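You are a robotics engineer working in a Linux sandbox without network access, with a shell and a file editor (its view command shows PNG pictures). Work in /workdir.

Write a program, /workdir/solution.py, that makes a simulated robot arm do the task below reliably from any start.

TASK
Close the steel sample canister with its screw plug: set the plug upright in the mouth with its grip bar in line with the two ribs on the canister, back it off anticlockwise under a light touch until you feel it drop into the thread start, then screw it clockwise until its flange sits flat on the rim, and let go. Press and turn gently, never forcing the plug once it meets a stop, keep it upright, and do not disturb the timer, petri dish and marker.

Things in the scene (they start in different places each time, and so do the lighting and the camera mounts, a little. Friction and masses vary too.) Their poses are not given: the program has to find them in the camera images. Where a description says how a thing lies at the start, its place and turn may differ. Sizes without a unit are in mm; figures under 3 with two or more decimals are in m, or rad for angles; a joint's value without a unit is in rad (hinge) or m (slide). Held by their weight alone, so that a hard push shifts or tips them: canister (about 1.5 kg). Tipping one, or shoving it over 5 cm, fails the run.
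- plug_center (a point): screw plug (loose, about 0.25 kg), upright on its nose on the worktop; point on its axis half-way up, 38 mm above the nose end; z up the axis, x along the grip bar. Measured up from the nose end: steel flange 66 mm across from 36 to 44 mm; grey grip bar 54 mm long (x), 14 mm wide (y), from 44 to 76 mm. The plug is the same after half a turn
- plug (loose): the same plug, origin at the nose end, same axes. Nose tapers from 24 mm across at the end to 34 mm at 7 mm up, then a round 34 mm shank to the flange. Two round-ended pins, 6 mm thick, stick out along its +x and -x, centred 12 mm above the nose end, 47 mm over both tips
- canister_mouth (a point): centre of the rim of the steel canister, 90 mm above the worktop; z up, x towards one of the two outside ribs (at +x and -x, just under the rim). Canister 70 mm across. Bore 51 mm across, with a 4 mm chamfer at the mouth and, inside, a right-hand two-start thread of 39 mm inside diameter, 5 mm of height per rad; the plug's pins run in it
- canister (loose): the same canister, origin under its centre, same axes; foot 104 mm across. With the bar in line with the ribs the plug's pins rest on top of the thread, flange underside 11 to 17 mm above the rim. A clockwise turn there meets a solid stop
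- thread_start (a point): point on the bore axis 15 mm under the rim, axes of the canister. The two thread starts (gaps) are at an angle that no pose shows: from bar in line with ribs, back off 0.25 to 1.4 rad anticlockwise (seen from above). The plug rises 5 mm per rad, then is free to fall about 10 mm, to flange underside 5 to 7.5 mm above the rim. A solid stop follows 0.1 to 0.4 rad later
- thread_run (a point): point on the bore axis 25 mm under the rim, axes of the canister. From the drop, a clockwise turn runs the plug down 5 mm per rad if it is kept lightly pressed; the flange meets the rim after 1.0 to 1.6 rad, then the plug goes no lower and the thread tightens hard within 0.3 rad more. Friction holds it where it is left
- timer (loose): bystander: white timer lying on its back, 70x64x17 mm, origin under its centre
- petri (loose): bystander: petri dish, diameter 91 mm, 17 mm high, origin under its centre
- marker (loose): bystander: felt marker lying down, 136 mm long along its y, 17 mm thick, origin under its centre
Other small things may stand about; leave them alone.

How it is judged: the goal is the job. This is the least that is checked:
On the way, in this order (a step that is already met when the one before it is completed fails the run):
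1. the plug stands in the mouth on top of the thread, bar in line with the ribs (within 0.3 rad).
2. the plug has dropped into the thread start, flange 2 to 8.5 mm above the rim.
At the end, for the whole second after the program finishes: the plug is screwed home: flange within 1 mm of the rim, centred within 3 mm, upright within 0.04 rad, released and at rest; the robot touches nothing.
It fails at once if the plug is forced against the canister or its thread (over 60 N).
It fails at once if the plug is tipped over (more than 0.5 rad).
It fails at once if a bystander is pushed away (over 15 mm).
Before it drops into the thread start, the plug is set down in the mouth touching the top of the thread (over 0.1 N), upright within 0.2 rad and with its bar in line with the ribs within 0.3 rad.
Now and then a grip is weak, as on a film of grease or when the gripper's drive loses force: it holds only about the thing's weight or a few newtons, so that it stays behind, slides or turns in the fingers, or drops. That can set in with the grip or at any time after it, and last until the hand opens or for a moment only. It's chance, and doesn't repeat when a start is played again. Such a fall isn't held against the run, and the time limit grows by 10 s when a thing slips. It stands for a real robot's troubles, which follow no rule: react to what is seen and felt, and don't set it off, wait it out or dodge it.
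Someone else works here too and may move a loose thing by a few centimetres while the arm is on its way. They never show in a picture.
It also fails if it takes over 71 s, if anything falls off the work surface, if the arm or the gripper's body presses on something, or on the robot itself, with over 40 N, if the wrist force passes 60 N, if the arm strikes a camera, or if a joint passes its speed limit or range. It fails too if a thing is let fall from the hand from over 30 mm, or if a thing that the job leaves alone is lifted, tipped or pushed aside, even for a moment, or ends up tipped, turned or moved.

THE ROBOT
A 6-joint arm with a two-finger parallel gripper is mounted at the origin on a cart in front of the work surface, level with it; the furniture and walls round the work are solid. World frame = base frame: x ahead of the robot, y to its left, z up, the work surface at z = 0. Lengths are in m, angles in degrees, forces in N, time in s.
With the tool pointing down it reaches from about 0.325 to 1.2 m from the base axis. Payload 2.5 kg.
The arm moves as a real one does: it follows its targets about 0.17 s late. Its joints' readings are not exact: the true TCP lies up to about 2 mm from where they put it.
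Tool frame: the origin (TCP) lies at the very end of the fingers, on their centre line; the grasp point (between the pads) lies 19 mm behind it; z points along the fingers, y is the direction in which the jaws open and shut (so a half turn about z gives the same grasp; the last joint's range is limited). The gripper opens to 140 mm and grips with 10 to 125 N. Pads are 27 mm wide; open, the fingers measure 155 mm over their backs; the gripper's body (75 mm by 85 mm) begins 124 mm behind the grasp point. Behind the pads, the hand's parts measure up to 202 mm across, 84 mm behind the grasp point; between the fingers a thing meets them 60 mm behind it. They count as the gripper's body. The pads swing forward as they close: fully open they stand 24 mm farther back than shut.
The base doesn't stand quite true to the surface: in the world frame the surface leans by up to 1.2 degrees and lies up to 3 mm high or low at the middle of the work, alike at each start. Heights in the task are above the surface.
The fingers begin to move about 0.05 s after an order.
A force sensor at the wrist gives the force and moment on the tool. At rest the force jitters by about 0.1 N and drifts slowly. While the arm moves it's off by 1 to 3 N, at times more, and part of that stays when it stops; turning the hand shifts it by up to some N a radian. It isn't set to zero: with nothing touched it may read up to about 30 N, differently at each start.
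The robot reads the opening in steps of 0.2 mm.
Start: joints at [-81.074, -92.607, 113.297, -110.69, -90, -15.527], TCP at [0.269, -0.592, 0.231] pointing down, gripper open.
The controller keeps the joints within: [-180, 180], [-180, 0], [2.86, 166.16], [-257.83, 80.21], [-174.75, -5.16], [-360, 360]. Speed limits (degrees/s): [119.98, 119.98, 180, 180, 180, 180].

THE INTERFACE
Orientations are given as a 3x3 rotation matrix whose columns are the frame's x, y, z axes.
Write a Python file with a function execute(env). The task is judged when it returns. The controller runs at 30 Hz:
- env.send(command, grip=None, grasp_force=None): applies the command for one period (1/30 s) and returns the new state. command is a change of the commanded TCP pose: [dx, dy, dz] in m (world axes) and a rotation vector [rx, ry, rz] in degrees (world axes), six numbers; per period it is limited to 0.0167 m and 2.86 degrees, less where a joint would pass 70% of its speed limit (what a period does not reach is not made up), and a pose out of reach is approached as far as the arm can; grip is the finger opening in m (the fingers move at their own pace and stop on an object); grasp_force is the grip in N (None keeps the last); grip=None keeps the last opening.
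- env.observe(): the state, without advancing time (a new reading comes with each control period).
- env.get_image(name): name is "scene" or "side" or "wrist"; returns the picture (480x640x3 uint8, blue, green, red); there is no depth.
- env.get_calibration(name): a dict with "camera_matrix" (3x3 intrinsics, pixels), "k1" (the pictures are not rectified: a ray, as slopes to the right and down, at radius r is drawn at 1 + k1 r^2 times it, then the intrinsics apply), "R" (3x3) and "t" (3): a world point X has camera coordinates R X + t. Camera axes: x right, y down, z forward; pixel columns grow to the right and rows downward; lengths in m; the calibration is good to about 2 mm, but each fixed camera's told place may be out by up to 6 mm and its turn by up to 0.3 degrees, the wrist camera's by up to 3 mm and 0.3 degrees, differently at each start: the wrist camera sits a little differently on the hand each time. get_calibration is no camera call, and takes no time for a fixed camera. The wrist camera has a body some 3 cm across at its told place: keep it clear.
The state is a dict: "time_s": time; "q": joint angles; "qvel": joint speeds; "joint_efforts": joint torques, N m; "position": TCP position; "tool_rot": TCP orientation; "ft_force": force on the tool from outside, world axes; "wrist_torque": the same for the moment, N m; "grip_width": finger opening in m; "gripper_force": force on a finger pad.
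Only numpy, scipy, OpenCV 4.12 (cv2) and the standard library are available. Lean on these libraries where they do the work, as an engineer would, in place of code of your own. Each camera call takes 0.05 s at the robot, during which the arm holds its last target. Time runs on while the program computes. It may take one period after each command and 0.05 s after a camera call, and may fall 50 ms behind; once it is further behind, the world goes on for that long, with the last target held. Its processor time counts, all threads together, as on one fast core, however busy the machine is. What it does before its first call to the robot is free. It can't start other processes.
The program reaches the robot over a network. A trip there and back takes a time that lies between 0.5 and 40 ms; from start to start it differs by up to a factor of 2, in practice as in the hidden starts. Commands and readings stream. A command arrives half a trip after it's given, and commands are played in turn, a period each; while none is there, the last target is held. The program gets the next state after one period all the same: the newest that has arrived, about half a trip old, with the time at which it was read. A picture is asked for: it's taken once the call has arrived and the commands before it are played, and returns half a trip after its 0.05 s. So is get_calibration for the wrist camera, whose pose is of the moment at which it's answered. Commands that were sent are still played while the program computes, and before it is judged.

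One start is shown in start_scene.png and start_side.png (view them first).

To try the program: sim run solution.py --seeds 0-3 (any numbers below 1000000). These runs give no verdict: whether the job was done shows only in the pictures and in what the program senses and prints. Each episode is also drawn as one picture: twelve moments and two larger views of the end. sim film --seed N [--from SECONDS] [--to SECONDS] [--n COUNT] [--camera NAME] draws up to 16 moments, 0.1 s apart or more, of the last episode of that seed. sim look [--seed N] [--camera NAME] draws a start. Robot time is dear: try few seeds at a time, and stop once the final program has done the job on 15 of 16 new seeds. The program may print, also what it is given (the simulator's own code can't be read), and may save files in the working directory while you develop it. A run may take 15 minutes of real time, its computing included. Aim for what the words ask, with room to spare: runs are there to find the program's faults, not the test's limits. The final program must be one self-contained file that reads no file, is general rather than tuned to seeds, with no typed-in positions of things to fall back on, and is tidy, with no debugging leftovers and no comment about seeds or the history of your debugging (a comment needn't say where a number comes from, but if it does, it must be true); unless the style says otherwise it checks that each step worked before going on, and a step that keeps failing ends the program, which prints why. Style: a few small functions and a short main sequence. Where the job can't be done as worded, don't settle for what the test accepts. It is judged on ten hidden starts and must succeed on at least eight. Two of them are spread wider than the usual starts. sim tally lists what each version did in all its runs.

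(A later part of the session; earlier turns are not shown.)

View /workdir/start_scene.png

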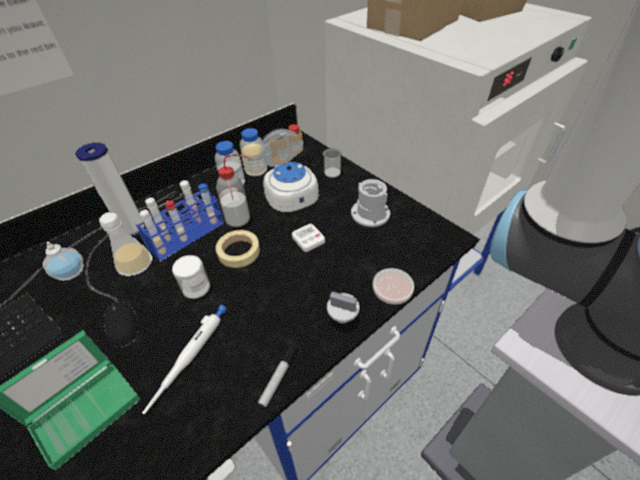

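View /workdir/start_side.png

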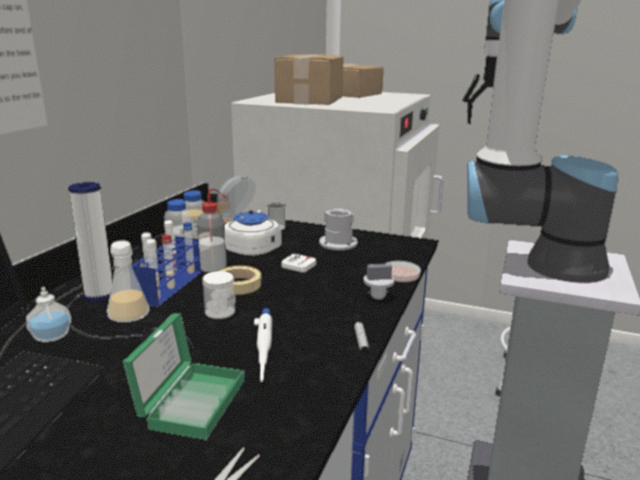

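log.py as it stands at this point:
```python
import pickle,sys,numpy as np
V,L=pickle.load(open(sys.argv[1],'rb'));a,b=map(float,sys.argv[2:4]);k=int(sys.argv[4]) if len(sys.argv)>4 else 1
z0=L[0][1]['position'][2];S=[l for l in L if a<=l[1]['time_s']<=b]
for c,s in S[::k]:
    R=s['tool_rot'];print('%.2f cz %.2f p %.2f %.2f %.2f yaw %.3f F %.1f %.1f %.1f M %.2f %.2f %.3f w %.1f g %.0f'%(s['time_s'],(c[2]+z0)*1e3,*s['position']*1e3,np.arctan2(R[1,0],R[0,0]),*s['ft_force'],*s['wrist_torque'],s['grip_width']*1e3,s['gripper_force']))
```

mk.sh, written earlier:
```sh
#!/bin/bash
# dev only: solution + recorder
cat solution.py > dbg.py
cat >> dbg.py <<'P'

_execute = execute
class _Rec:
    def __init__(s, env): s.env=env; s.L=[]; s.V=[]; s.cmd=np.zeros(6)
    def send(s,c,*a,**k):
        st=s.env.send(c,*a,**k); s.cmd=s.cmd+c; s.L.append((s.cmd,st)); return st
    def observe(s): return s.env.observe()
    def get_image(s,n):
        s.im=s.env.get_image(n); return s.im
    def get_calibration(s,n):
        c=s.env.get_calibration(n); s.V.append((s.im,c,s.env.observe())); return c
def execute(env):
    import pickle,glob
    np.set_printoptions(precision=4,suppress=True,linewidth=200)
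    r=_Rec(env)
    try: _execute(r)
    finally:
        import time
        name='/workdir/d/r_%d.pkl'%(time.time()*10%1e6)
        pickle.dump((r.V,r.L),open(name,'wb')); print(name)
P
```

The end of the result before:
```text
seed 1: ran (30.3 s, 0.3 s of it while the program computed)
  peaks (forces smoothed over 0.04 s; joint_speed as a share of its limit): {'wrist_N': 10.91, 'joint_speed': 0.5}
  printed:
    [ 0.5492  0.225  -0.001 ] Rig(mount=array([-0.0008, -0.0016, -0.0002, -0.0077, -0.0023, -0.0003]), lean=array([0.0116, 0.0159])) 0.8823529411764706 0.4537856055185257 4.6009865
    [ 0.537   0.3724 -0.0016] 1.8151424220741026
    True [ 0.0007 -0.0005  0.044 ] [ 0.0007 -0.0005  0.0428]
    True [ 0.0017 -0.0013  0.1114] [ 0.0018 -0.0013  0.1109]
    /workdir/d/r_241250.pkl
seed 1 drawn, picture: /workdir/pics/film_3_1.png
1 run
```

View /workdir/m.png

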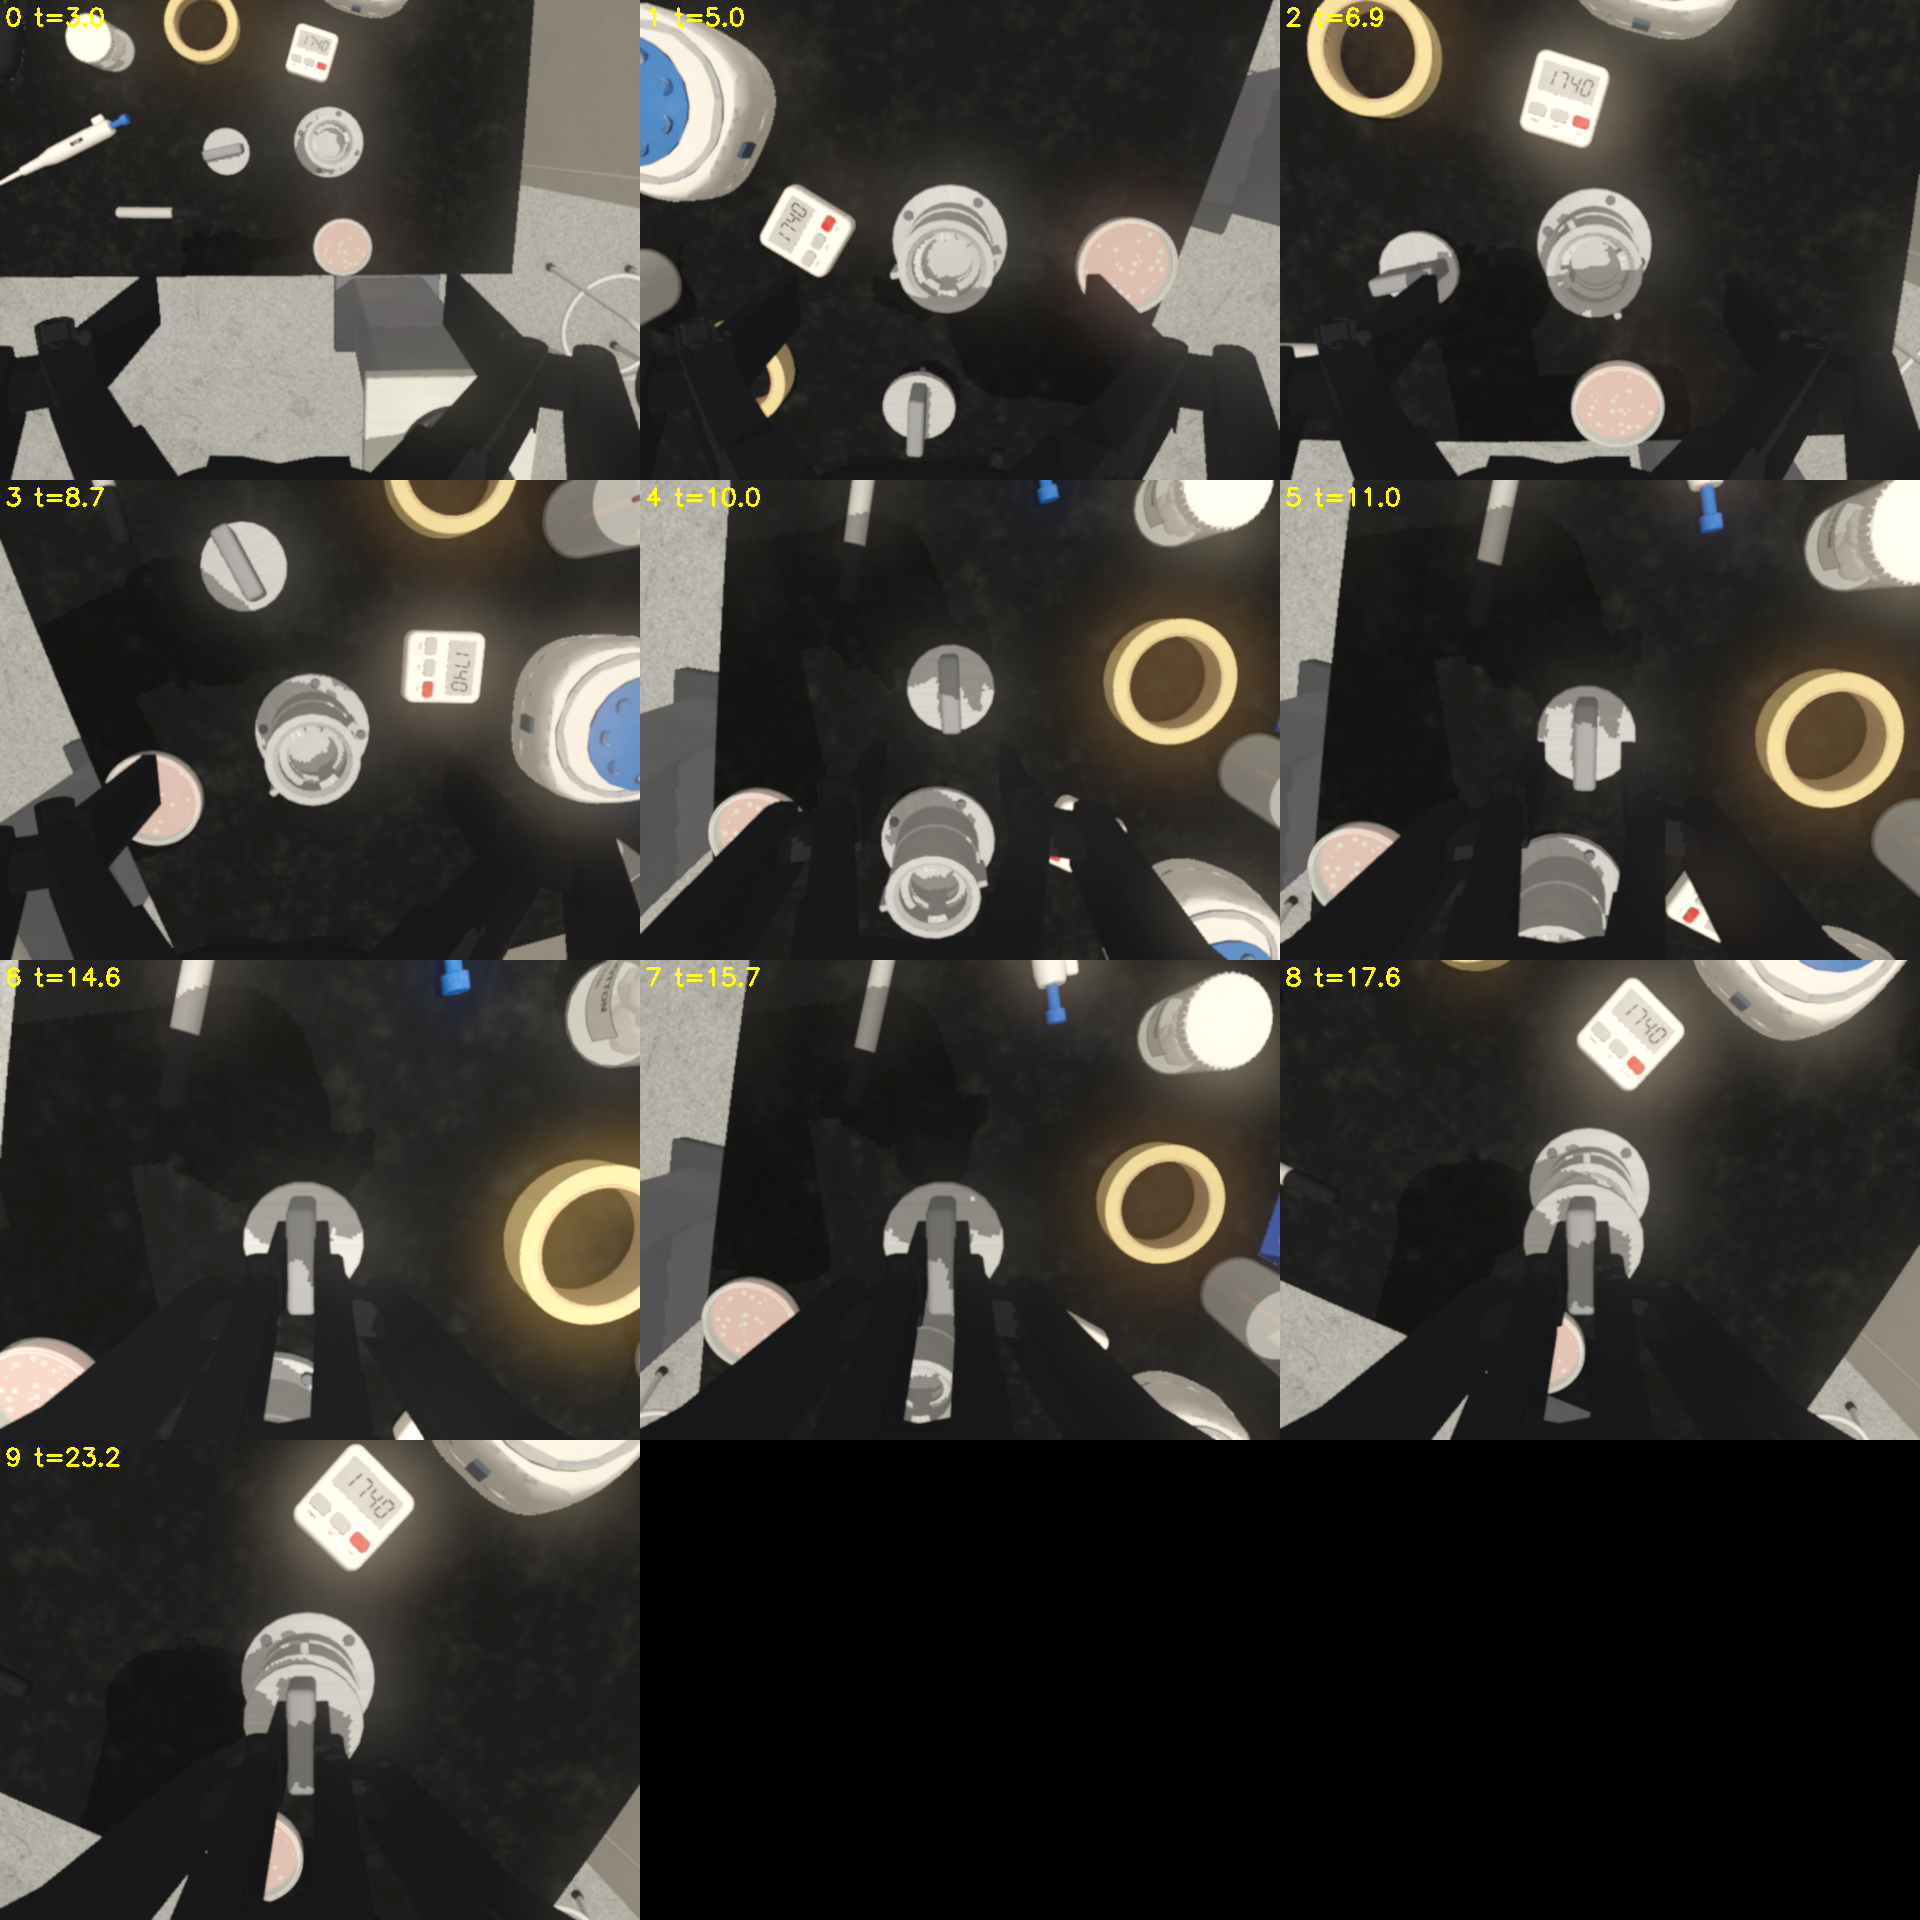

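```bash
cd /workdir; f=d/r_241250.pkl; python3 log.py $f 12.9 15.7 2; echo; python3 log.py $f 21.3 23.2 1; echo; python3 log.py $f 23.2 31 4
```

```text
12.90 cz 44.19 p 537.77 371.87 45.37 yaw 1.815 F 0.1 -4.6 -3.1 M -0.09 -0.02 -0.004 w 24.0 g 0
12.97 cz 43.79 p 537.76 371.89 44.97 yaw 1.815 F -0.2 -4.7 -3.0 M -0.10 -0.02 -0.003 w 24.0 g 0
13.03 cz 43.39 p 537.76 371.91 44.56 yaw 1.815 F -0.3 -4.8 -3.0 M -0.10 -0.02 0.008 w 24.0 g 0
13.10 cz 42.99 p 537.77 371.89 44.17 yaw 1.815 F -0.3 -4.6 -3.1 M -0.09 -0.02 -0.005 w 24.0 g 0
13.17 cz 42.59 p 537.75 371.91 43.76 yaw 1.815 F -0.3 -4.6 -2.9 M -0.10 -0.02 0.005 w 24.0 g 0
13.23 cz 42.19 p 537.72 371.89 43.36 yaw 1.815 F -0.0 -4.8 -3.1 M -0.11 -0.02 -0.006 w 24.0 g 0
13.30 cz 41.79 p 537.73 371.93 42.97 yaw 1.815 F -0.1 -4.5 -3.1 M -0.09 -0.02 0.004 w 24.0 g 0
13.37 cz 41.39 p 537.76 371.91 42.56 yaw 1.815 F -0.1 -4.6 -3.0 M -0.10 -0.03 0.003 w 24.0 g 0
13.43 cz 43.43 p 537.92 372.01 42.39 yaw 1.815 F -2.1 -5.5 5.8 M -0.34 0.78 0.006 w 24.0 g 4
13.50 cz 43.43 p 538.19 372.10 42.38 yaw 1.815 F -2.2 -5.5 7.2 M -0.38 0.88 0.009 w 24.0 g 5
13.57 cz 43.43 p 537.95 372.02 42.60 yaw 1.815 F -0.3 -4.9 -3.2 M -0.10 0.00 0.004 w 24.0 g 0
13.63 cz 43.43 p 537.85 371.93 42.94 yaw 1.815 F -0.2 -4.9 -3.3 M -0.10 -0.03 -0.001 w 24.0 g 0
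13.70 cz 43.43 p 537.82 371.95 43.19 yaw 1.815 F -0.3 -4.8 -3.4 M -0.09 -0.01 -0.003 w 24.0 g 0
13.77 cz 43.43 p 537.82 371.95 43.35 yaw 1.815 F -0.1 -4.7 -3.2 M -0.10 -0.01 -0.003 w 24.0 g 0
13.83 cz 43.43 p 537.80 371.92 43.39 yaw 1.815 F -0.1 -4.8 -3.3 M -0.10 -0.02 -0.011 w 24.0 g 0
13.90 cz 43.43 p 537.79 371.94 43.42 yaw 1.815 F -0.2 -4.6 -3.3 M -0.10 -0.02 -0.007 w 24.0 g 0
13.97 cz 43.43 p 537.81 371.91 43.43 yaw 1.815 F 2.5 -2.7 1.7 M 0.15 -0.32 -0.058 w 14.2 g 3
14.03 cz 43.43 p 537.99 371.98 43.61 yaw 1.815 F 0.2 -4.5 -1.7 M -0.02 -0.20 0.003 w 12.6 g 39
14.10 cz 43.43 p 537.96 371.97 43.57 yaw 1.815 F 0.1 -4.5 -1.9 M -0.04 -0.14 -0.001 w 12.6 g 39
14.17 cz 43.43 p 537.97 371.98 43.57 yaw 1.815 F 0.3 -4.6 -2.0 M -0.03 -0.15 -0.008 w 12.6 g 39
14.23 cz 43.43 p 537.95 371.99 43.55 yaw 1.815 F 0.2 -4.6 -2.0 M -0.04 -0.14 -0.003 w 12.6 g 39
14.30 cz 43.43 p 537.96 372.00 43.60 yaw 1.815 F 0.2 -4.6 -2.0 M -0.02 -0.13 0.002 w 12.6 g 39
14.37 cz 43.43 p 537.98 371.99 43.60 yaw 1.815 F 0.2 -4.6 -2.0 M -0.03 -0.13 -0.003 w 12.6 g 39
14.43 cz 43.43 p 537.94 371.97 43.56 yaw 1.815 F 0.2 -4.6 -2.1 M -0.02 -0.14 -0.011 w 12.6 g 39
14.62 cz 44.16 p 537.97 371.96 43.56 yaw 1.815 F 0.1 -4.6 -2.0 M -0.03 -0.13 -0.006 w 12.6 g 39
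14.68 cz 49.95 p 537.97 371.98 43.61 yaw 1.815 F 0.5 -4.4 -3.1 M 0.02 -0.24 -0.011 w 12.6 g 39
14.75 cz 61.53 p 537.61 371.82 44.05 yaw 1.815 F -0.1 -4.8 -7.0 M -0.11 -0.02 0.007 w 12.6 g 39
14.82 cz 78.91 p 537.33 371.65 47.10 yaw 1.815 F -0.4 -4.9 -7.6 M -0.10 -0.01 0.004 w 12.6 g 39
14.88 cz 102.08 p 537.34 371.48 54.39 yaw 1.815 F 0.1 -5.1 -6.6 M -0.10 -0.01 0.003 w 12.6 g 39
14.95 cz 122.35 p 537.59 371.37 66.80 yaw 1.815 F -1.2 -5.6 -8.7 M -0.10 -0.02 0.003 w 12.6 g 39
15.02 cz 136.83 p 538.17 371.33 84.05 yaw 1.815 F -0.7 -5.8 -6.0 M -0.11 -0.02 -0.008 w 12.6 g 39
15.08 cz 145.52 p 539.06 371.33 103.10 yaw 1.815 F 0.2 -5.1 -4.0 M -0.08 -0.04 -0.004 w 12.6 g 39
15.15 cz 148.41 p 539.62 371.28 120.08 yaw 1.815 F -0.2 -5.6 -4.1 M -0.09 -0.04 0.007 w 12.6 g 39
15.22 cz 148.41 p 539.93 371.16 133.01 yaw 1.815 F -1.0 -4.9 -4.4 M -0.10 -0.03 0.005 w 12.6 g 39
15.28 cz 148.41 p 539.96 371.04 141.07 yaw 1.815 F -0.4 -4.1 -4.1 M -0.09 -0.04 0.006 w 12.6 g 39
15.35 cz 148.41 p 539.80 370.90 145.07 yaw 1.815 F 0.1 -5.1 -4.6 M -0.09 -0.01 -0.008 w 12.6 g 39
15.42 cz 148.41 p 539.58 370.75 146.82 yaw 1.815 F -0.1 -4.9 -4.9 M -0.11 -0.02 -0.005 w 12.6 g 39
15.48 cz 148.41 p 539.44 370.69 147.59 yaw 1.815 F -0.3 -5.0 -5.3 M -0.11 -0.01 -0.005 w 12.6 g 39
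15.55 cz 148.41 p 539.37 370.68 147.91 yaw 1.815 F -0.3 -4.8 -5.5 M -0.10 -0.02 0.003 w 12.6 g 39
15.62 cz 148.41 p 539.32 370.68 148.09 yaw 1.815 F -0.3 -4.8 -5.7 M -0.10 -0.00 0.002 w 12.6 g 39

21.32 cz 112.28 p 550.81 223.63 112.65 yaw 0.454 F 1.3 -5.3 -5.5 M -0.05 0.02 -0.086 w 12.6 g 39
21.35 cz 112.18 p 550.81 223.66 112.57 yaw 0.454 F 1.3 -5.1 -5.5 M -0.05 0.02 -0.086 w 12.6 g 39
21.38 cz 112.08 p 550.81 223.65 112.48 yaw 0.454 F 1.5 -5.3 -5.6 M -0.05 0.01 -0.100 w 12.6 g 39
21.42 cz 111.98 p 550.81 223.64 112.37 yaw 0.454 F 1.5 -5.1 -5.4 M -0.05 0.01 -0.083 w 12.6 g 39
21.45 cz 111.88 p 550.80 223.67 112.25 yaw 0.454 F 1.4 -5.2 -5.4 M -0.06 0.02 -0.086 w 12.6 g 39
21.48 cz 111.78 p 550.81 223.62 112.15 yaw 0.454 F 1.4 -5.1 -5.6 M -0.05 0.01 -0.094 w 12.6 g 39
21.52 cz 111.68 p 550.80 223.65 112.08 yaw 0.454 F 1.3 -5.1 -5.6 M -0.06 0.02 -0.083 w 12.6 g 39
21.55 cz 111.58 p 550.79 223.66 111.95 yaw 0.454 F 1.4 -5.0 -5.4 M -0.04 0.02 -0.092 w 12.6 g 39
21.58 cz 111.48 p 550.81 223.65 111.87 yaw 0.454 F 1.4 -5.2 -5.5 M -0.06 0.02 -0.092 w 12.6 g 39
21.62 cz 111.38 p 550.80 223.63 111.74 yaw 0.454 F 1.3 -5.2 -5.5 M -0.05 0.01 -0.091 w 12.6 g 39
21.65 cz 111.28 p 550.79 223.65 111.67 yaw 0.454 F 1.5 -5.1 -5.5 M -0.05 0.01 -0.085 w 12.6 g 39
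21.68 cz 111.18 p 550.81 223.68 111.56 yaw 0.454 F 1.6 -5.2 -5.3 M -0.05 0.02 -0.084 w 12.6 g 39
21.72 cz 111.08 p 550.79 223.66 111.48 yaw 0.454 F 1.4 -5.2 -5.3 M -0.06 0.02 -0.090 w 12.6 g 39
21.75 cz 110.98 p 550.79 223.65 111.36 yaw 0.454 F 1.4 -5.2 -5.4 M -0.06 0.01 -0.087 w 12.6 g 39
21.78 cz 110.88 p 550.80 223.65 111.28 yaw 0.454 F 1.5 -5.1 -5.5 M -0.06 0.01 -0.087 w 12.6 g 39
21.82 cz 110.78 p 550.79 223.64 111.13 yaw 0.454 F 1.6 -5.1 -5.3 M -0.06 0.01 -0.084 w 12.6 g 39
21.85 cz 110.68 p 550.79 223.66 111.09 yaw 0.454 F 1.5 -5.2 -5.3 M -0.05 0.02 -0.101 w 12.6 g 39
21.88 cz 110.58 p 550.77 223.66 110.95 yaw 0.454 F 1.4 -5.1 -5.5 M -0.06 0.02 -0.089 w 12.6 g 39
21.92 cz 110.48 p 550.80 223.65 110.88 yaw 0.454 F 1.3 -5.1 -5.4 M -0.06 0.01 -0.095 w 12.6 g 39
21.95 cz 110.38 p 550.80 223.67 110.79 yaw 0.454 F 1.5 -5.1 -5.5 M -0.06 0.02 -0.082 w 12.6 g 39
21.98 cz 110.28 p 550.77 223.66 110.66 yaw 0.454 F 1.3 -5.2 -5.4 M -0.06 0.02 -0.090 w 12.6 g 39
22.02 cz 110.18 p 550.77 223.65 110.54 yaw 0.454 F 1.3 -5.1 -5.2 M -0.06 0.03 -0.088 w 12.6 g 39
22.05 cz 110.08 p 550.80 223.65 110.48 yaw 0.454 F 1.4 -5.4 -4.4 M -0.08 0.07 -0.103 w 12.6 g 39
22.08 cz 109.98 p 550.86 223.66 110.45 yaw 0.454 F 1.2 -5.2 -3.6 M -0.10 0.13 -0.099 w 12.6 g 39
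22.12 cz 109.88 p 550.89 223.63 110.39 yaw 0.454 F 1.0 -5.2 -2.9 M -0.12 0.21 -0.096 w 12.6 g 39
22.15 cz 109.88 p 550.91 223.68 110.30 yaw 0.454 F 0.9 -5.3 -2.1 M -0.11 0.25 -0.101 w 12.6 g 39
22.18 cz 109.88 p 550.99 223.66 110.28 yaw 0.454 F 0.8 -5.2 -1.3 M -0.13 0.30 -0.107 w 12.6 g 39
22.22 cz 109.88 p 550.99 223.67 110.20 yaw 0.454 F 0.7 -5.3 -0.6 M -0.13 0.36 -0.116 w 12.6 g 40
22.25 cz 109.88 p 551.04 223.67 110.19 yaw 0.454 F 0.7 -5.4 -0.1 M -0.14 0.42 -0.106 w 12.6 g 40
22.28 cz 109.88 p 551.07 223.67 110.15 yaw 0.454 F 0.5 -5.5 0.3 M -0.14 0.42 -0.101 w 12.6 g 40
22.32 cz 109.88 p 551.12 223.69 110.17 yaw 0.454 F 0.5 -5.6 0.5 M -0.15 0.46 -0.115 w 12.6 g 40
22.35 cz 109.88 p 551.13 223.69 110.16 yaw 0.454 F 0.5 -5.6 0.7 M -0.16 0.43 -0.112 w 12.6 g 40
22.38 cz 109.88 p 551.13 223.68 110.13 yaw 0.454 F 0.3 -5.6 0.8 M -0.16 0.47 -0.126 w 12.6 g 40
22.42 cz 109.88 p 551.14 223.70 110.13 yaw 0.454 F 0.3 -5.4 0.8 M -0.16 0.47 -0.115 w 12.6 g 40
22.45 cz 109.88 p 551.15 223.71 110.13 yaw 0.454 F 0.4 -5.5 0.7 M -0.16 0.44 -0.116 w 12.6 g 40
22.48 cz 109.88 p 551.16 223.70 110.11 yaw 0.454 F 0.5 -5.5 0.8 M -0.17 0.45 -0.120 w 12.6 g 40
22.52 cz 109.88 p 551.15 223.71 110.12 yaw 0.454 F 0.4 -5.5 0.9 M -0.18 0.46 -0.118 w 12.6 g 40
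22.55 cz 109.88 p 551.14 223.68 110.10 yaw 0.454 F 0.4 -5.5 0.9 M -0.16 0.46 -0.105 w 12.6 g 40
22.58 cz 109.88 p 551.20 223.68 110.14 yaw 0.454 F 0.4 -5.5 0.9 M -0.16 0.46 -0.123 w 12.6 g 40
22.62 cz 109.88 p 551.15 223.71 110.11 yaw 0.454 F 0.4 -5.4 0.9 M -0.17 0.47 -0.116 w 12.6 g 40
22.65 cz 109.88 p 551.16 223.69 110.12 yaw 0.454 F 0.3 -5.5 0.8 M -0.17 0.47 -0.123 w 12.6 g 40
22.68 cz 109.88 p 551.17 223.70 110.12 yaw 0.454 F 0.4 -5.5 0.9 M -0.16 0.46 -0.125 w 12.6 g 40
22.72 cz 109.88 p 551.19 223.69 110.14 yaw 0.454 F 0.3 -5.5 0.9 M -0.17 0.48 -0.105 w 12.6 g 40
22.75 cz 109.88 p 551.19 223.69 110.13 yaw 0.454 F 0.3 -5.5 0.9 M -0.17 0.47 -0.117 w 12.6 g 40
22.78 cz 109.88 p 551.19 223.68 110.15 yaw 0.454 F 0.3 -5.5 0.9 M -0.16 0.47 -0.107 w 12.6 g 40
22.82 cz 109.88 p 551.17 223.69 110.14 yaw 0.454 F 0.4 -5.5 1.0 M -0.17 0.46 -0.114 w 12.6 g 40
22.85 cz 109.88 p 551.17 223.68 110.12 yaw 0.454 F 0.4 -5.6 0.8 M -0.17 0.47 -0.128 w 12.6 g 40
22.88 cz 109.88 p 551.14 223.70 110.11 yaw 0.454 F 0.3 -5.4 0.9 M -0.17 0.46 -0.113 w 12.6 g 40
22.92 cz 109.88 p 551.16 223.70 110.14 yaw 0.454 F 0.4 -5.5 0.9 M -0.17 0.47 -0.116 w 12.6 g 40
22.95 cz 109.88 p 551.18 223.71 110.13 yaw 0.454 F 0.4 -5.4 0.9 M -0.18 0.47 -0.116 w 12.6 g 40
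22.98 cz 109.88 p 551.18 223.68 110.13 yaw 0.454 F 0.4 -5.5 0.9 M -0.17 0.47 -0.107 w 12.6 g 40
23.02 cz 109.88 p 551.18 223.70 110.13 yaw 0.454 F 0.4 -5.4 0.9 M -0.17 0.46 -0.116 w 12.6 g 40
23.05 cz 109.88 p 551.18 223.68 110.11 yaw 0.454 F 0.4 -5.4 0.8 M -0.17 0.46 -0.111 w 12.6 g 40
23.08 cz 109.88 p 551.17 223.69 110.13 yaw 0.454 F 0.4 -5.5 0.9 M -0.17 0.47 -0.120 w 12.6 g 40
23.12 cz 109.88 p 551.18 223.69 110.14 yaw 0.454 F 0.4 -5.5 1.0 M -0.17 0.47 -0.116 w 12.6 g 40

23.27 cz 110.38 p 551.18 223.69 110.15 yaw 0.454 F 0.4 -5.5 0.9 M -0.17 0.47 -0.114 w 12.6 g 40
23.40 cz 110.38 p 551.11 223.71 110.24 yaw 0.454 F 1.1 -5.5 -1.5 M -0.15 0.16 -0.116 w 12.6 g 40
23.53 cz 110.38 p 551.04 223.66 110.36 yaw 0.454 F 1.7 -5.2 -3.1 M -0.08 -0.08 -0.103 w 12.6 g 39
23.67 cz 110.38 p 550.99 223.67 110.38 yaw 0.454 F 1.8 -5.2 -3.4 M -0.06 -0.11 -0.107 w 12.6 g 39
23.80 cz 110.38 p 551.02 223.67 110.38 yaw 0.454 F 1.8 -5.1 -3.4 M -0.04 -0.11 -0.110 w 12.6 g 39
23.93 cz 110.88 p 550.99 223.67 110.37 yaw 0.454 F 1.8 -5.1 -3.5 M -0.05 -0.12 -0.100 w 12.6 g 39
24.07 cz 110.88 p 550.93 223.65 110.59 yaw 0.454 F 1.5 -5.0 -5.1 M -0.04 -0.00 -0.090 w 12.6 g 39
24.20 cz 110.88 p 550.81 223.67 110.66 yaw 0.454 F 1.4 -5.1 -5.3 M -0.05 0.02 -0.082 w 12.6 g 39
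24.33 cz 110.88 p 550.80 223.67 110.68 yaw 0.454 F 1.4 -5.1 -5.5 M -0.05 0.02 -0.080 w 12.6 g 39
24.47 cz 110.88 p 550.78 223.66 110.68 yaw 0.454 F 1.4 -5.1 -5.4 M -0.06 0.01 -0.086 w 12.6 g 39
24.60 cz 110.38 p 550.77 223.68 110.63 yaw 0.454 F 1.3 -5.1 -5.4 M -0.06 0.02 -0.098 w 12.6 g 39
24.73 cz 110.38 p 550.84 223.66 110.41 yaw 0.454 F 1.3 -5.1 -3.6 M -0.09 0.13 -0.100 w 12.6 g 39
24.87 cz 110.38 p 550.93 223.67 110.38 yaw 0.454 F 1.0 -5.2 -2.9 M -0.11 0.19 -0.096 w 12.6 g 39
25.00 cz 110.38 p 550.93 223.65 110.36 yaw 0.454 F 1.0 -5.3 -2.8 M -0.11 0.22 -0.101 w 12.6 g 39
25.13 cz 110.38 p 550.93 223.66 110.36 yaw 0.454 F 0.9 -5.2 -2.8 M -0.10 0.20 -0.100 w 12.6 g 39
25.27 cz 109.88 p 550.98 223.69 110.33 yaw 0.454 F 0.9 -5.4 -1.7 M -0.12 0.27 -0.105 w 12.6 g 39
25.40 cz 109.88 p 551.07 223.70 110.15 yaw 0.454 F 0.5 -5.4 0.5 M -0.15 0.42 -0.111 w 12.6 g 40
25.53 cz 109.88 p 551.14 223.69 110.12 yaw 0.454 F 0.4 -5.4 0.8 M -0.15 0.49 -0.112 w 12.6 g 40
25.67 cz 109.88 p 551.16 223.70 110.14 yaw 0.454 F 0.5 -5.4 0.8 M -0.16 0.45 -0.120 w 12.6 g 40
25.80 cz 109.88 p 551.18 223.70 110.11 yaw 0.454 F 0.4 -5.4 0.8 M -0.15 0.46 -0.118 w 12.6 g 40
25.93 cz 109.88 p 551.55 223.69 110.13 yaw 0.454 F 0.5 -5.3 0.6 M -0.15 0.43 -0.115 w 12.6 g 40
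26.07 cz 109.88 p 552.04 223.65 110.11 yaw 0.454 F 1.2 -5.5 -0.3 M -0.17 0.21 -0.107 w 12.6 g 40
26.20 cz 109.88 p 552.12 223.66 110.06 yaw 0.454 F 1.1 -5.5 -0.5 M -0.19 0.18 -0.108 w 12.6 g 40
26.33 cz 109.88 p 552.14 223.67 110.08 yaw 0.454 F 1.2 -5.6 -0.5 M -0.20 0.15 -0.107 w 12.6 g 40
26.47 cz 109.88 p 551.52 223.75 110.13 yaw 0.454 F 2.5 -5.0 -1.2 M -0.07 -0.39 -0.118 w 12.6 g 39
26.60 cz 109.88 p 550.63 223.69 110.17 yaw 0.454 F 2.4 -5.1 -0.7 M -0.04 -0.34 -0.117 w 12.6 g 40
26.73 cz 109.88 p 550.40 223.70 110.19 yaw 0.454 F 2.4 -5.2 -0.5 M -0.02 -0.35 -0.119 w 12.6 g 40
26.87 cz 109.88 p 550.37 223.71 110.22 yaw 0.454 F 2.5 -5.2 -0.5 M -0.02 -0.36 -0.120 w 12.6 g 40
27.00 cz 109.88 p 550.62 223.69 110.16 yaw 0.454 F 0.5 -5.3 0.8 M -0.07 0.46 -0.118 w 12.6 g 40
27.13 cz 109.88 p 551.02 223.68 110.14 yaw 0.454 F 0.5 -5.6 0.9 M -0.17 0.44 -0.119 w 12.6 g 40
27.27 cz 109.88 p 551.15 223.68 110.14 yaw 0.454 F 0.5 -5.7 0.7 M -0.21 0.42 -0.114 w 12.6 g 40
27.40 cz 109.88 p 551.15 223.69 110.11 yaw 0.454 F 0.5 -5.7 0.8 M -0.22 0.46 -0.117 w 12.6 g 40
27.53 cz 109.88 p 551.21 224.03 110.14 yaw 0.454 F 1.3 -6.8 0.4 M -0.64 0.11 -0.121 w 12.6 g 40
27.67 cz 109.88 p 551.29 224.44 110.17 yaw 0.454 F 1.6 -7.2 0.2 M -0.79 -0.07 -0.122 w 12.6 g 40
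27.80 cz 109.88 p 551.33 224.52 110.20 yaw 0.454 F 1.6 -7.4 0.0 M -0.88 -0.08 -0.128 w 12.6 g 40
27.93 cz 109.88 p 551.28 224.55 110.16 yaw 0.454 F 1.7 -7.2 0.1 M -0.81 -0.10 -0.130 w 12.6 g 40
28.07 cz 109.88 p 551.31 223.92 110.19 yaw 0.454 F 2.1 -4.7 -0.7 M 0.18 -0.19 -0.113 w 12.6 g 40
28.20 cz 109.88 p 551.24 223.09 110.15 yaw 0.454 F 1.6 -3.6 -0.2 M 0.52 0.06 -0.125 w 12.6 g 40
28.33 cz 109.88 p 551.24 222.91 110.18 yaw 0.454 F 1.7 -3.6 -0.1 M 0.58 0.12 -0.132 w 12.6 g 40
28.47 cz 109.88 p 551.20 222.88 110.16 yaw 0.454 F 1.6 -3.3 -0.1 M 0.65 0.11 -0.134 w 12.6 g 40
28.60 cz 109.88 p 551.18 223.20 110.12 yaw 0.454 F 1.4 -5.3 0.1 M -0.06 0.16 -0.114 w 12.6 g 40
28.73 cz 109.88 p 551.22 223.49 110.13 yaw 0.454 F 1.2 -6.1 0.1 M -0.43 0.17 -0.120 w 12.6 g 40
28.87 cz 109.88 p 551.21 223.58 110.11 yaw 0.454 F 1.4 -6.3 0.2 M -0.48 0.16 -0.109 w 12.6 g 40
```

```bash
cd /workdir; cat > solution.py <<'E'
"""Screw the plug into the sample canister: find both with the wrist camera, then work by feel.

Lengths are in m, angles in rad, forces in N. A thing's place is the point under its axis.
"""
from dataclasses import dataclass, field

import cv2
import numpy as np
from scipy.ndimage import map_coordinates, maximum_filter
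from scipy.optimize import least_squares
from scipy.spatial.transform import Rotation

cv2.setNumThreads(1)

# Outlines as level circles (radius, height); the search looks for the first of each.
PLUG = ((0.0328, 0.044), (0.0328, 0.036))
CANISTER = ((0.0517, 0.007), (0.0517, 0.0), (0.0348, 0.090))
FLANGE_UNDER, FLANGE_TOP, RIM = 0.036, 0.044, 0.090
PITCH = 0.005  # of the thread, per rad

BRIGHT = 75  # grey level that parts steel, even in shadow, from the black worktop
HEADINGS = np.radians(np.arange(0, 360, 2.0))
OVERVIEW = np.array([0.48, 0.25, 0.45])  # from here the wrist camera sees the free part of the worktop

PERIOD = 1 / 30
GRIP_FORCE = 40
TIP_GAP = 0.001  # left between the fingertips and the flange
CARRY = 0.105  # height of the carried plug's nose
PRESS = 5.0  # the light touch
GIVE = 0.00025  # m/s of yielding per N of error in that touch
STOP_TORQUE = 0.22  # N m that tell of a stop
TRIES = 4


class Trouble(Exception):
    """A step did not work."""


class Dropped(Trouble):
    """The plug is no longer in the hand."""


def require(condition, complaint):
    if not condition:
        raise Trouble(complaint)


def ring(radius, height, angles):
    return np.stack(np.broadcast_arrays(radius * np.cos(angles), radius * np.sin(angles), height), -1)


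def nearest(heading, to):
    """The heading, give or take half turns, that is closest to another."""
    return to + (heading - to + np.pi / 2) % np.pi - np.pi / 2


# ---------------------------------------------------------------- seeing

@dataclass
class Rig:
    """What is learnt about the set-up: the camera mount's error and the worktop's lean."""
    mount: np.ndarray = field(default_factory=lambda: np.zeros(6))
    lean: np.ndarray = field(default_factory=lambda: np.zeros(2))

    def level(self):
        return Rotation.from_rotvec([*self.lean, 0]).as_matrix()


class View:
    """A wrist picture and the camera pose it was taken from."""

    def __init__(self, image, cal):
        self.grey = cv2.cvtColor(image, cv2.COLOR_BGR2GRAY).astype(np.float32)
        self.K, self.k1 = np.array(cal["camera_matrix"]), cal["k1"]
        self.R, self.t = np.array(cal["R"]), np.array(cal["t"])
        self.eye = -self.R.T @ self.t

    def project(self, points, rig):
        fix = Rotation.from_rotvec(rig.mount[3:]).as_matrix()
        cam = (points @ self.R.T + self.t) @ fix.T + rig.mount[:3]
        slope = cam[..., :2] / cam[..., 2:]
        slope = slope * (1 + self.k1 * np.minimum((slope ** 2).sum(-1, keepdims=True), 2))
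        return slope * np.diag(self.K)[:2] + self.K[:2, 2]

    def sample(self, pixels):
        """Grey levels at the pixels; 0 outside the picture."""
        return map_coordinates(self.grey, [pixels[..., 1], pixels[..., 0]], order=1)


def outline(shape, eye):
    """Points of the shape's circles that are on its outline, seen from eye (in the shape's frame)."""
    points = np.vstack([ring(r, h, np.linspace(0, 2 * np.pi, 72, endpoint=False)) for r, h in shape])
    keep = np.ones(len(points), bool)
    for r, h in shape:
        hit = eye + (points - eye) * ((eye[2] - h) / (eye[2] - points[:, 2:]))
        keep &= np.hypot(hit[:, 0], hit[:, 1]) > r - 1e-6
    return points[keep]


def find_edges(view, rig, shape, place, reach):
    """Bright-to-dark edges within reach pixels of the expected outline.

    Returns the model points, their edge pixels and normals, and the share of the outline found.
    """
    points = outline(shape, view.eye - place)
    world = place + points @ rig.level().T
    pixels = view.project(world, rig)
    normals = view.project(world + points * [0.01, 0.01, 0], rig) - pixels
    normals /= np.linalg.norm(normals, axis=1, keepdims=True)
    steps = np.arange(-reach - 2.5, reach + 2.6, 0.5)
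    profile = view.sample(pixels[:, None] + steps[:, None] * normals[:, None])
    inner, middle, outer = profile[:, :-10], profile[:, 5:-5], profile[:, 10:]
    excess = middle - (inner + outer) / 2
    contrast = (inner > np.maximum(1.7 * outer, BRIGHT)) & (outer < 1.2 * BRIGHT) & (outer > 0)
    edge = (excess[:, :-1] > 0) & (excess[:, 1:] <= 0) & contrast[:, 1:]
    at = steps[5:-6] + 0.5 * excess[:, :-1] / np.maximum(excess[:, :-1] - excess[:, 1:], 1e-6)
    closest = np.argmin(np.where(edge, np.abs(at), np.inf), axis=1)
    pixels += normals * at[np.arange(len(at)), closest, None]
    found = edge.any(axis=1)
    return points[found], pixels[found], normals[found], found.mean()


def fit(views, rig, shape, place, z_spread=0.005, reaches=(8, 4, 2), calibrate=False):
    """Fit the shape's place (and, if asked, the rig) to the views: place, rig, share of outline matched."""
    prior = np.r_[place, rig.mount, rig.lean]
    spread = np.r_[0.05, 0.05, z_spread, [0.002] * 3, [0.004] * 3, [0.02] * 2][:11 if calibrate else 3]

    def unpack(x):
        full = prior + np.pad(x * spread, (0, 11 - len(x)))
        return full[:3], Rig(full[3:9], full[9:])

    def misfit(x, edges):
        at, trial = unpack(x)
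        gaps = [((view.project(at + points @ trial.level().T, trial) - pixels) * normals).sum(1)
                for view, (points, pixels, normals, _) in zip(views, edges)]
        return np.concatenate(gaps + [0.5 * x])

    x = np.zeros(len(spread))
    for reach in reaches:
        edges = [find_edges(view, rig, shape, place, reach) for view in views]
        x = least_squares(misfit, x, args=(edges,), loss="cauchy", f_scale=reach / 4, max_nfev=8).x
        place, rig = unpack(x)
    return place, rig, min(find_edges(view, rig, shape, place, 1)[3] for view in views)


def candidates(view, rig, shape, around, span):
    """Places within span of a point where the shape's outline is seen, best match first."""
    (radius, height), cell = shape[0], 0.002
    axis = np.arange(-span - radius, span + radius, cell)
    grid = np.stack(np.broadcast_arrays(axis[:, None], axis, 0), -1) + around
    bright = np.float32(view.sample(view.project(grid + [0, 0, height], rig)) > BRIGHT)
    distance = np.hypot(*np.mgrid[-32:33, -32:33]) * cell
    disc, halo = distance < radius - 0.003, np.abs(distance - radius - 0.005) < 0.002
    inside, outside = (cv2.filter2D(bright, -1, np.float32(k / k.sum())) for k in (disc, halo))
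    score = (inside - outside) * (inside > 0.75)
    peaks = (score == maximum_filter(score, 15)) & (score > 0.3)
    _, _, _, centres = cv2.connectedComponentsWithStats(cv2.dilate(np.uint8(peaks), np.ones((5, 5), np.uint8)))
    cells = sorted((tuple(np.int32(c[::-1].round())) for c in centres[1:]), key=lambda c: -score[c])
    fits = [fit([view], rig, shape, grid[c], reaches=(5, 2)) for c in cells[:6]]
    return [place for place, _, share in sorted(fits, key=lambda f: -f[2]) if share > 0.5]


def strips(view, rig, place, along, across, height):
    """Log grey levels on a level strip turned to each of HEADINGS, as [heading, across, along]."""
    u, v = ring(1, 0, HEADINGS)[:, None, None], ring(1, 0, HEADINGS + np.pi / 2)[:, None, None]
    points = u * along[:, None] + v * across[:, None, None] + [0, 0, height]
    return np.log1p(view.sample(view.project(place + points @ rig.level().T, rig)))


def bar_heading(view, rig, place):
    """Heading of the grip bar, from its long edges; None if no bar shows."""
    grey = strips(view, rig, place, np.linspace(-0.018, 0.018, 13), np.linspace(-0.012, 0.012, 25), 0.066)
    score = np.abs(np.median(np.diff(grey, axis=1), axis=2)).sum(1)
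    print("bar", score.max())
    return HEADINGS[np.argmax(score)] if score.max() > 0.35 else None


def rib_heading(views, rig, place):
    """Heading of the ribs, which in slanting views are bright stubs against the worktop; None if none shows."""
    score = 0
    for view in views:
        grey = strips(view, rig, place, np.linspace(0.0375, 0.0405, 4),
                      np.array([-0.006, -0.001, 0.001, 0.006]), 0.086).mean(2)
        sides = grey[:, [0, 3]].max(1)
        score = score + np.maximum(grey[:, 1:3].mean(1) - sides, 0) * (sides < np.log(BRIGHT))
    score = score.reshape(2, -1).sum(0)
    print("rib", score.max(), HEADINGS[np.argmax(score)])
    return HEADINGS[np.argmax(score)] if score.max() > 0.5 else None


@dataclass
class Thing:
    place: np.ndarray
    heading: float = None


def find_plug(view, rig, around, span):
    plugs = (Thing(place, bar_heading(view, rig, place)) for place in candidates(view, rig, PLUG, around, span))
    return next((plug for plug in plugs if plug.heading is not None), None)


def find_canister(view, rig, around, span):
    return next(iter(candidates(view, rig, CANISTER, around, span)), None)


# ---------------------------------------------------------------- moving and feeling

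class Arm:
    """Steers the TCP, or the nose of the plug it holds, with the fingers square to the worktop."""

    def __init__(self, env):
        self.env, self.state, self.rig = env, env.observe(), Rig()
        self.tcp, self.rot = np.array(self.state["position"]), np.array(self.state["tool_rot"])
        self.yaw = np.arctan2(self.rot[1, 0], self.rot[0, 0])
        self.offset = np.zeros(3)  # the steered point, in the tool frame
        self.zero = np.zeros(6)
        self.holding = False

    @property
    def up(self):
        return self.rig.level()[:, 2]

    @property
    def target(self):
        return self.tcp + self.rot @ self.offset

    @property
    def point(self):
        return self.state["position"] + self.state["tool_rot"] @ self.offset

    @property
    def heading(self):
        """The yaw that the hand has reached."""
        x = self.state["tool_rot"][:, 0]
        return nearest(np.arctan2(x[1], x[0]), self.yaw)

    @property
    def load(self):
        return np.r_[self.state["ft_force"], self.state["wrist_torque"]] - self.zero

    @property
    def push(self):
        return self.load[:3] @ self.up

    @property
    def twist(self):
        return self.load[3:] @ self.up

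    def step(self, point, yaw):
        rot = self.rig.level() @ Rotation.from_euler("z", yaw).as_matrix() @ np.diag([1, -1, -1])
        tcp = point - rot @ self.offset
        turn = Rotation.from_matrix(rot @ self.rot.T).as_rotvec(degrees=True)
        turn *= 2.85 / max(np.linalg.norm(turn), 2.85)
        self.state = self.env.send(np.r_[tcp - self.tcp, turn])
        self.tcp, self.rot, self.yaw = tcp, Rotation.from_rotvec(turn, degrees=True).as_matrix() @ self.rot, yaw
        if self.holding and self.state["grip_width"] < 0.008:
            self.holding, self.offset = False, np.zeros(3)
            raise Dropped("the plug slipped out of the fingers")

    def wait(self, seconds):
        for _ in range(round(seconds / PERIOD)):
            self.step(self.target, self.yaw)

    def settle(self):
        self.wait(0.25)
        for _ in range(15):
            if np.abs(self.state["qvel"]).max() < 0.4:
                break
            self.wait(PERIOD)

    def move(self, point, yaw=None, speed=0.42, settle=True):
        """Go in a straight line, speeding up and slowing down over 0.3 s."""
        start, start_yaw = self.target, self.yaw
        turn = 0 if yaw is None else yaw - start_yaw
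        seconds = max(np.linalg.norm(point - start) / speed, abs(turn) / 1.4) + 0.3
        ticks = np.arange(np.ceil(seconds / PERIOD))
        pace = np.minimum(np.minimum(ticks, ticks[::-1]) + 0.5, 0.3 / PERIOD)
        for share in np.cumsum(pace) / pace.sum():
            self.step(start + share * (point - start), start_yaw + share * turn)
        if settle:
            self.settle()

    def open(self, width):
        self.holding, self.offset = False, np.zeros(3)
        self.state = self.env.send(np.zeros(6), width, GRIP_FORCE)

    def close(self):
        self.state = self.env.send(np.zeros(6), 0.0, GRIP_FORCE)
        self.wait(0.4)
        require(0.010 < self.state["grip_width"] < 0.016, "the fingers did not close on the bar")
        self.holding = True

    def tare(self):
        loads = []
        for _ in range(4):
            self.wait(PERIOD)
            loads.append(self.load)
        self.zero = self.zero + np.mean(loads, axis=0)

    def look(self):
        return View(self.env.get_image("wrist"), self.env.get_calibration("wrist"))

    def feel_down(self, depth, speed, force=2.0):
        """Go down until something is felt and stay at that height; False if nothing is within depth."""
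        for _ in range(round(depth / speed / PERIOD)):
            self.step(self.target - self.up * speed * PERIOD, self.yaw)
            if self.push > force:
                self.step(self.target + self.up * ((self.point - self.target) @ self.up), self.yaw)
                return True
        return False

    def press(self, rate):
        """For one period, turn at rate along the thread's helix while keeping the light touch."""
        seek = 0.004 * np.clip(1 - self.push / 2, 0, 1)
        climb = PITCH * rate + GIVE * (self.push - PRESS) - seek
        self.step(self.target + self.up * climb * PERIOD, self.yaw + rate * PERIOD)


def flange_gap(arm, canister):
    """Height of the held plug's flange above the rim."""
    return (arm.point - canister.place) @ arm.up + FLANGE_UNDER - RIM


# ---------------------------------------------------------------- the steps

def look_over(arm):
    """Rough places of plug and canister, from high up."""
    arm.open(0.14)
    arm.move(np.r_[arm.target[:2], max(arm.target[2], 0.2)], settle=False)
    arm.move(OVERVIEW, 0)
    view, middle = arm.look(), OVERVIEW * [1, 1, 0]
    plug, place = find_plug(view, arm.rig, middle, 0.36), find_canister(view, arm.rig, middle, 0.36)
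    require(plug is not None, "no upright plug is in sight")
    require(place is not None, "the canister is not in sight")
    return plug, Thing(place)


def measure_canister(arm, canister):
    """Swing the camera round the canister: this gives its place and ribs, and calibrates the rig."""
    views, places = [], []
    for yaw in np.array([1.3, 0, -1.3]) * (1 if arm.yaw > 0.5 else -1):
        arm.move(canister.place + ring(0.02, 0.16, yaw), yaw)
        views.append(arm.look())
        places.append(find_canister(views[-1], arm.rig, canister.place, 0.07))
        require(places[-1] is not None, "lost sight of the canister")
        canister.place = places[-1] * [1, 1, 0]
    place, rig, share = fit(views, arm.rig, CANISTER, np.mean(places, axis=0), calibrate=True)
    print("can", place, rig, share)
    require(share > 0.5, "the views of the canister disagree")
    arm.rig, canister.place, canister.heading = rig, place, rib_heading(views, rig, place)
    require(canister.heading is not None, "the canister's ribs do not show")


def take_bar(arm, depth, offset=(0, 0)):
    """With the fingers astride the bar, feel for the flange, and grip just above it."""
    arm.tare()
    require(arm.feel_down(depth, 0.006), "the fingertips did not meet the flange")
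    arm.step(arm.target + arm.up * TIP_GAP, arm.yaw)
    arm.wait(0.2)
    arm.close()
    arm.offset = np.r_[offset, FLANGE_TOP + TIP_GAP]


def pick_up(arm, plug):
    """Hover over the plug until a fresh look confirms its place, then grip its bar."""
    arm.open(0.06)
    for _ in range(TRIES):
        arm.move(plug.place + arm.up * 0.11, nearest(plug.heading, np.clip(arm.yaw, -0.8, 0.8)))
        seen = find_plug(arm.look(), arm.rig, plug.place, 0.08)
        require(seen is not None, "lost sight of the plug")
        shift = np.linalg.norm((seen.place - plug.place)[:2])
        print("plug", seen, shift)
        plug.place, plug.heading = seen.place, seen.heading
        if shift < 0.012:
            break
    arm.open(0.026)
    arm.move(plug.place + arm.up * 0.085, nearest(plug.heading, arm.yaw), settle=False)
    arm.move(plug.place + arm.up * (FLANGE_TOP + 0.007), speed=0.08)
    take_bar(arm, 0.016)
    print("touch", arm.point - plug.place, arm.state["time_s"])


def line_up(arm, canister):
    """Carry the plug to beside the canister, see how both are now, and bring it over the mouth."""
    arm.move(arm.target + arm.up * max(CARRY - (arm.target - canister.place) @ arm.up, 0), speed=0.2, settle=False)
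    yaw = nearest(canister.heading, np.clip(arm.yaw, -1.4, 1.4))
    sides = [canister.place + ring(-0.04, CARRY, yaw) + ring(side, 0, yaw + np.pi / 2) for side in (-0.11, 0.11)]
    arm.move(min(sides, key=lambda p: np.linalg.norm(p - (arm.target + OVERVIEW) / 2)), yaw, speed=0.25)
    view = arm.look()
    nose, _, share = fit([view], arm.rig, PLUG, arm.point, reaches=(10, 4, 2))
    slip = arm.rot.T @ (nose - arm.point)
    print("slip", slip, share)
    place = find_canister(view, arm.rig, canister.place, 0.08)
    require(place is not None, "lost sight of the canister")
    place = fit([view], arm.rig, CANISTER, np.r_[place[:2], canister.place[2]], z_spread=0.0001)[0]
    print("again", place - canister.place, rib_heading([view], arm.rig, place))
    if np.linalg.norm(place - canister.place) > 0.002:
        canister.place = place
        heading = rib_heading([view], arm.rig, place)
        require(heading is not None, "the canister was moved and its ribs do not show")
        canister.heading = heading
    arm.move(canister.place + arm.up * CARRY, nearest(canister.heading, yaw), speed=0.25)
    place, _, share = fit([arm.look()], arm.rig, CANISTER, canister.place, z_spread=0.0001, reaches=(4, 2))
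    print("over", place - canister.place, share, arm.state["time_s"])
    require(share > 0.15 and np.linalg.norm(place - canister.place) < 0.003, "the canister is no longer under the plug")


def set_down(arm, canister):
    """Lower the plug into the mouth until its pins rest on the thread."""
    arm.tare()
    felt = arm.feel_down(flange_gap(arm, canister) - 0.021, 0.016, force=3.0) or arm.feel_down(0.018, 0.005)
    gap = flange_gap(arm, canister)
    print("set", gap, arm.load, arm.state["time_s"])
    require(felt and 0.007 < gap < 0.021, f"the plug did not land on the thread (flange {gap * 1000:.0f} mm up)")


def back_off(arm, canister):
    """Turn anticlockwise, only while the pins are felt, until the plug has sunk into the thread start."""
    top, landed = flange_gap(arm, canister), 0
    ribs = nearest(canister.heading, arm.yaw - 0.7)
    for _ in range(round(14 / PERIOD)):
        gap = flange_gap(arm, canister)
        top = max(top, gap)
        sunk = top - gap > 0.006
        landed = landed + 1 if sunk and arm.push > 2.5 else 0
        if landed > 6:
            print("drop", top, gap, arm.yaw - ribs, arm.state["time_s"])
            return
        require(arm.twist > -2 * STOP_TORQUE and arm.yaw - ribs < 1.85, "backed off without feeling the drop")
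        arm.press(0 if sunk else 0.35 * np.clip((arm.push - 1) / 2.5, 0, 1))
    raise Trouble("the plug does not sink into the thread start")


def screw_home(arm, canister):
    """Turn clockwise until the thread starts to tighten."""
    start, top = arm.yaw, flange_gap(arm, canister)
    while arm.twist < STOP_TORQUE and start - arm.yaw < 2.0:
        arm.press(-0.4 if start - arm.yaw < 0.9 else -0.25)
    print("home", flange_gap(arm, canister), top - flange_gap(arm, canister), start - arm.heading, arm.state["time_s"])
    arm.step(arm.point, arm.heading)


def let_go(arm):
    arm.wait(0.2)
    arm.open(0.05)
    arm.wait(0.4)
    arm.move(arm.target + arm.up * 0.08, speed=0.15)
    arm.look()


def execute(env):
    arm = Arm(env)
    try:
        plug, canister = look_over(arm)
        measure_canister(arm, canister)
        pick_up(arm, plug)
        line_up(arm, canister)
        set_down(arm, canister)
        back_off(arm, canister)
        screw_home(arm, canister)
        let_go(arm)
    except Trouble as trouble:
        print("Stopped:", trouble)
E
./mk.sh; sim run dbg.py --seeds 2-3
```

```text
seed 2: ran (36.84 s, 0.25 s of it while the program computed)
  peaks (forces smoothed over 0.04 s; joint_speed as a share of its limit): {'wrist_N': 10.92, 'joint_speed': 0.52}; upsets: ['plug was moved 19 mm at 9.5 s']
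  printed:
    bar 0.80708694
    can [ 0.5893  0.0961 -0.003 ] Rig(mount=array([ 0.0013, -0.0003, -0.0002, -0.0055,  0.0004,  0.    ]), lean=array([0.0118, 0.0155])) 0.9285714285714286
    rib 4.9243336 2.7576202181510405
    bar 1.164258
    plug Thing(place=array([ 0.6311,  0.2821, -0.0061]), heading=np.float64(0.767944870877505)) 0.01920447110185405
    bar 0.99263716
    plug Thing(place=array([ 0.6311,  0.2817, -0.0062]), heading=np.float64(0.767944870877505)) 0.0003891925886380873
    touch [ 0.0002 -0.      0.0024] 14.4417
    slip [-0.0005 -0.0002  0.0019] 0.581081081081081
    rib 1.3089399 2.6878070480712677
    again [-0.0007  0.0003 -0.0023] 2.6878070480712677
    rib 1.3089399 2.6878070480712677
    over [ 0.0003 -0.0004  0.    ] 0.5647058823529412 18.1833
    set 0.013208433957975635 [-0.8605 -0.4215  4.724  -0.0111  0.4221 -0.0113] 22.0583
    drop 0.016818697962181134 0.005815734591971156 0.9540745099108531 28.425
    home 0.0004004842087128868 0.005415250383258269 1.5679587949080442 33.525
    /workdir/d/r_243401.pkl
seed 3: ran (38.25 s, 0.24 s of it while the program computed)
  peaks (forces smoothed over 0.04 s; joint_speed as a share of its limit): {'wrist_N': 11.35, 'joint_speed': 0.5}; upsets: ['plug was moved 25 mm at 4.6 s']
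  printed:
    bar 0.6279497
    can [ 0.5376  0.0996 -0.0006] Rig(mount=array([ 0.001 , -0.002 , -0.0004, -0.0046, -0.0022, -0.0014]), lean=array([0.013 , 0.0148])) 0.9302325581395349
    rib 3.494565 0.06981317007977318
    bar 0.6692772
    plug Thing(place=array([ 0.4921,  0.342 , -0.0006]), heading=np.float64(2.0245819323134224)) 0.023589200668999406
    bar 0.5267625
    plug Thing(place=array([ 0.4922,  0.3421, -0.0008]), heading=np.float64(2.059488517353309)) 0.00011126329959830613
    touch [ 0.0001  0.0001 -0.0003] 15.05
    slip [-0.0008  0.0002 -0.0004] 0.6575342465753424
    rib 1.2798324 0.06981317007977318
    again [-0.0005  0.0004 -0.0014] 0.06981317007977318
    over [-0.     -0.0002  0.    ] 0.573170731707317 19.3917
    set 0.011629728865081707 [-0.553   0.2368  4.6255  0.041   0.3263 -0.0198] 23.5667
    drop 0.01311974641070987 0.0018879549978700755 0.49780608624654066 28.2333
    home -0.003489921934487772 0.005377876932357847 1.9597789414485516 34.9
    /workdir/d/r_243423.pkl
seed 2 drawn, picture: /workdir/pics/film_5_2.png
seed 3 drawn, picture: /workdir/pics/film_5_3.png
2 run
```

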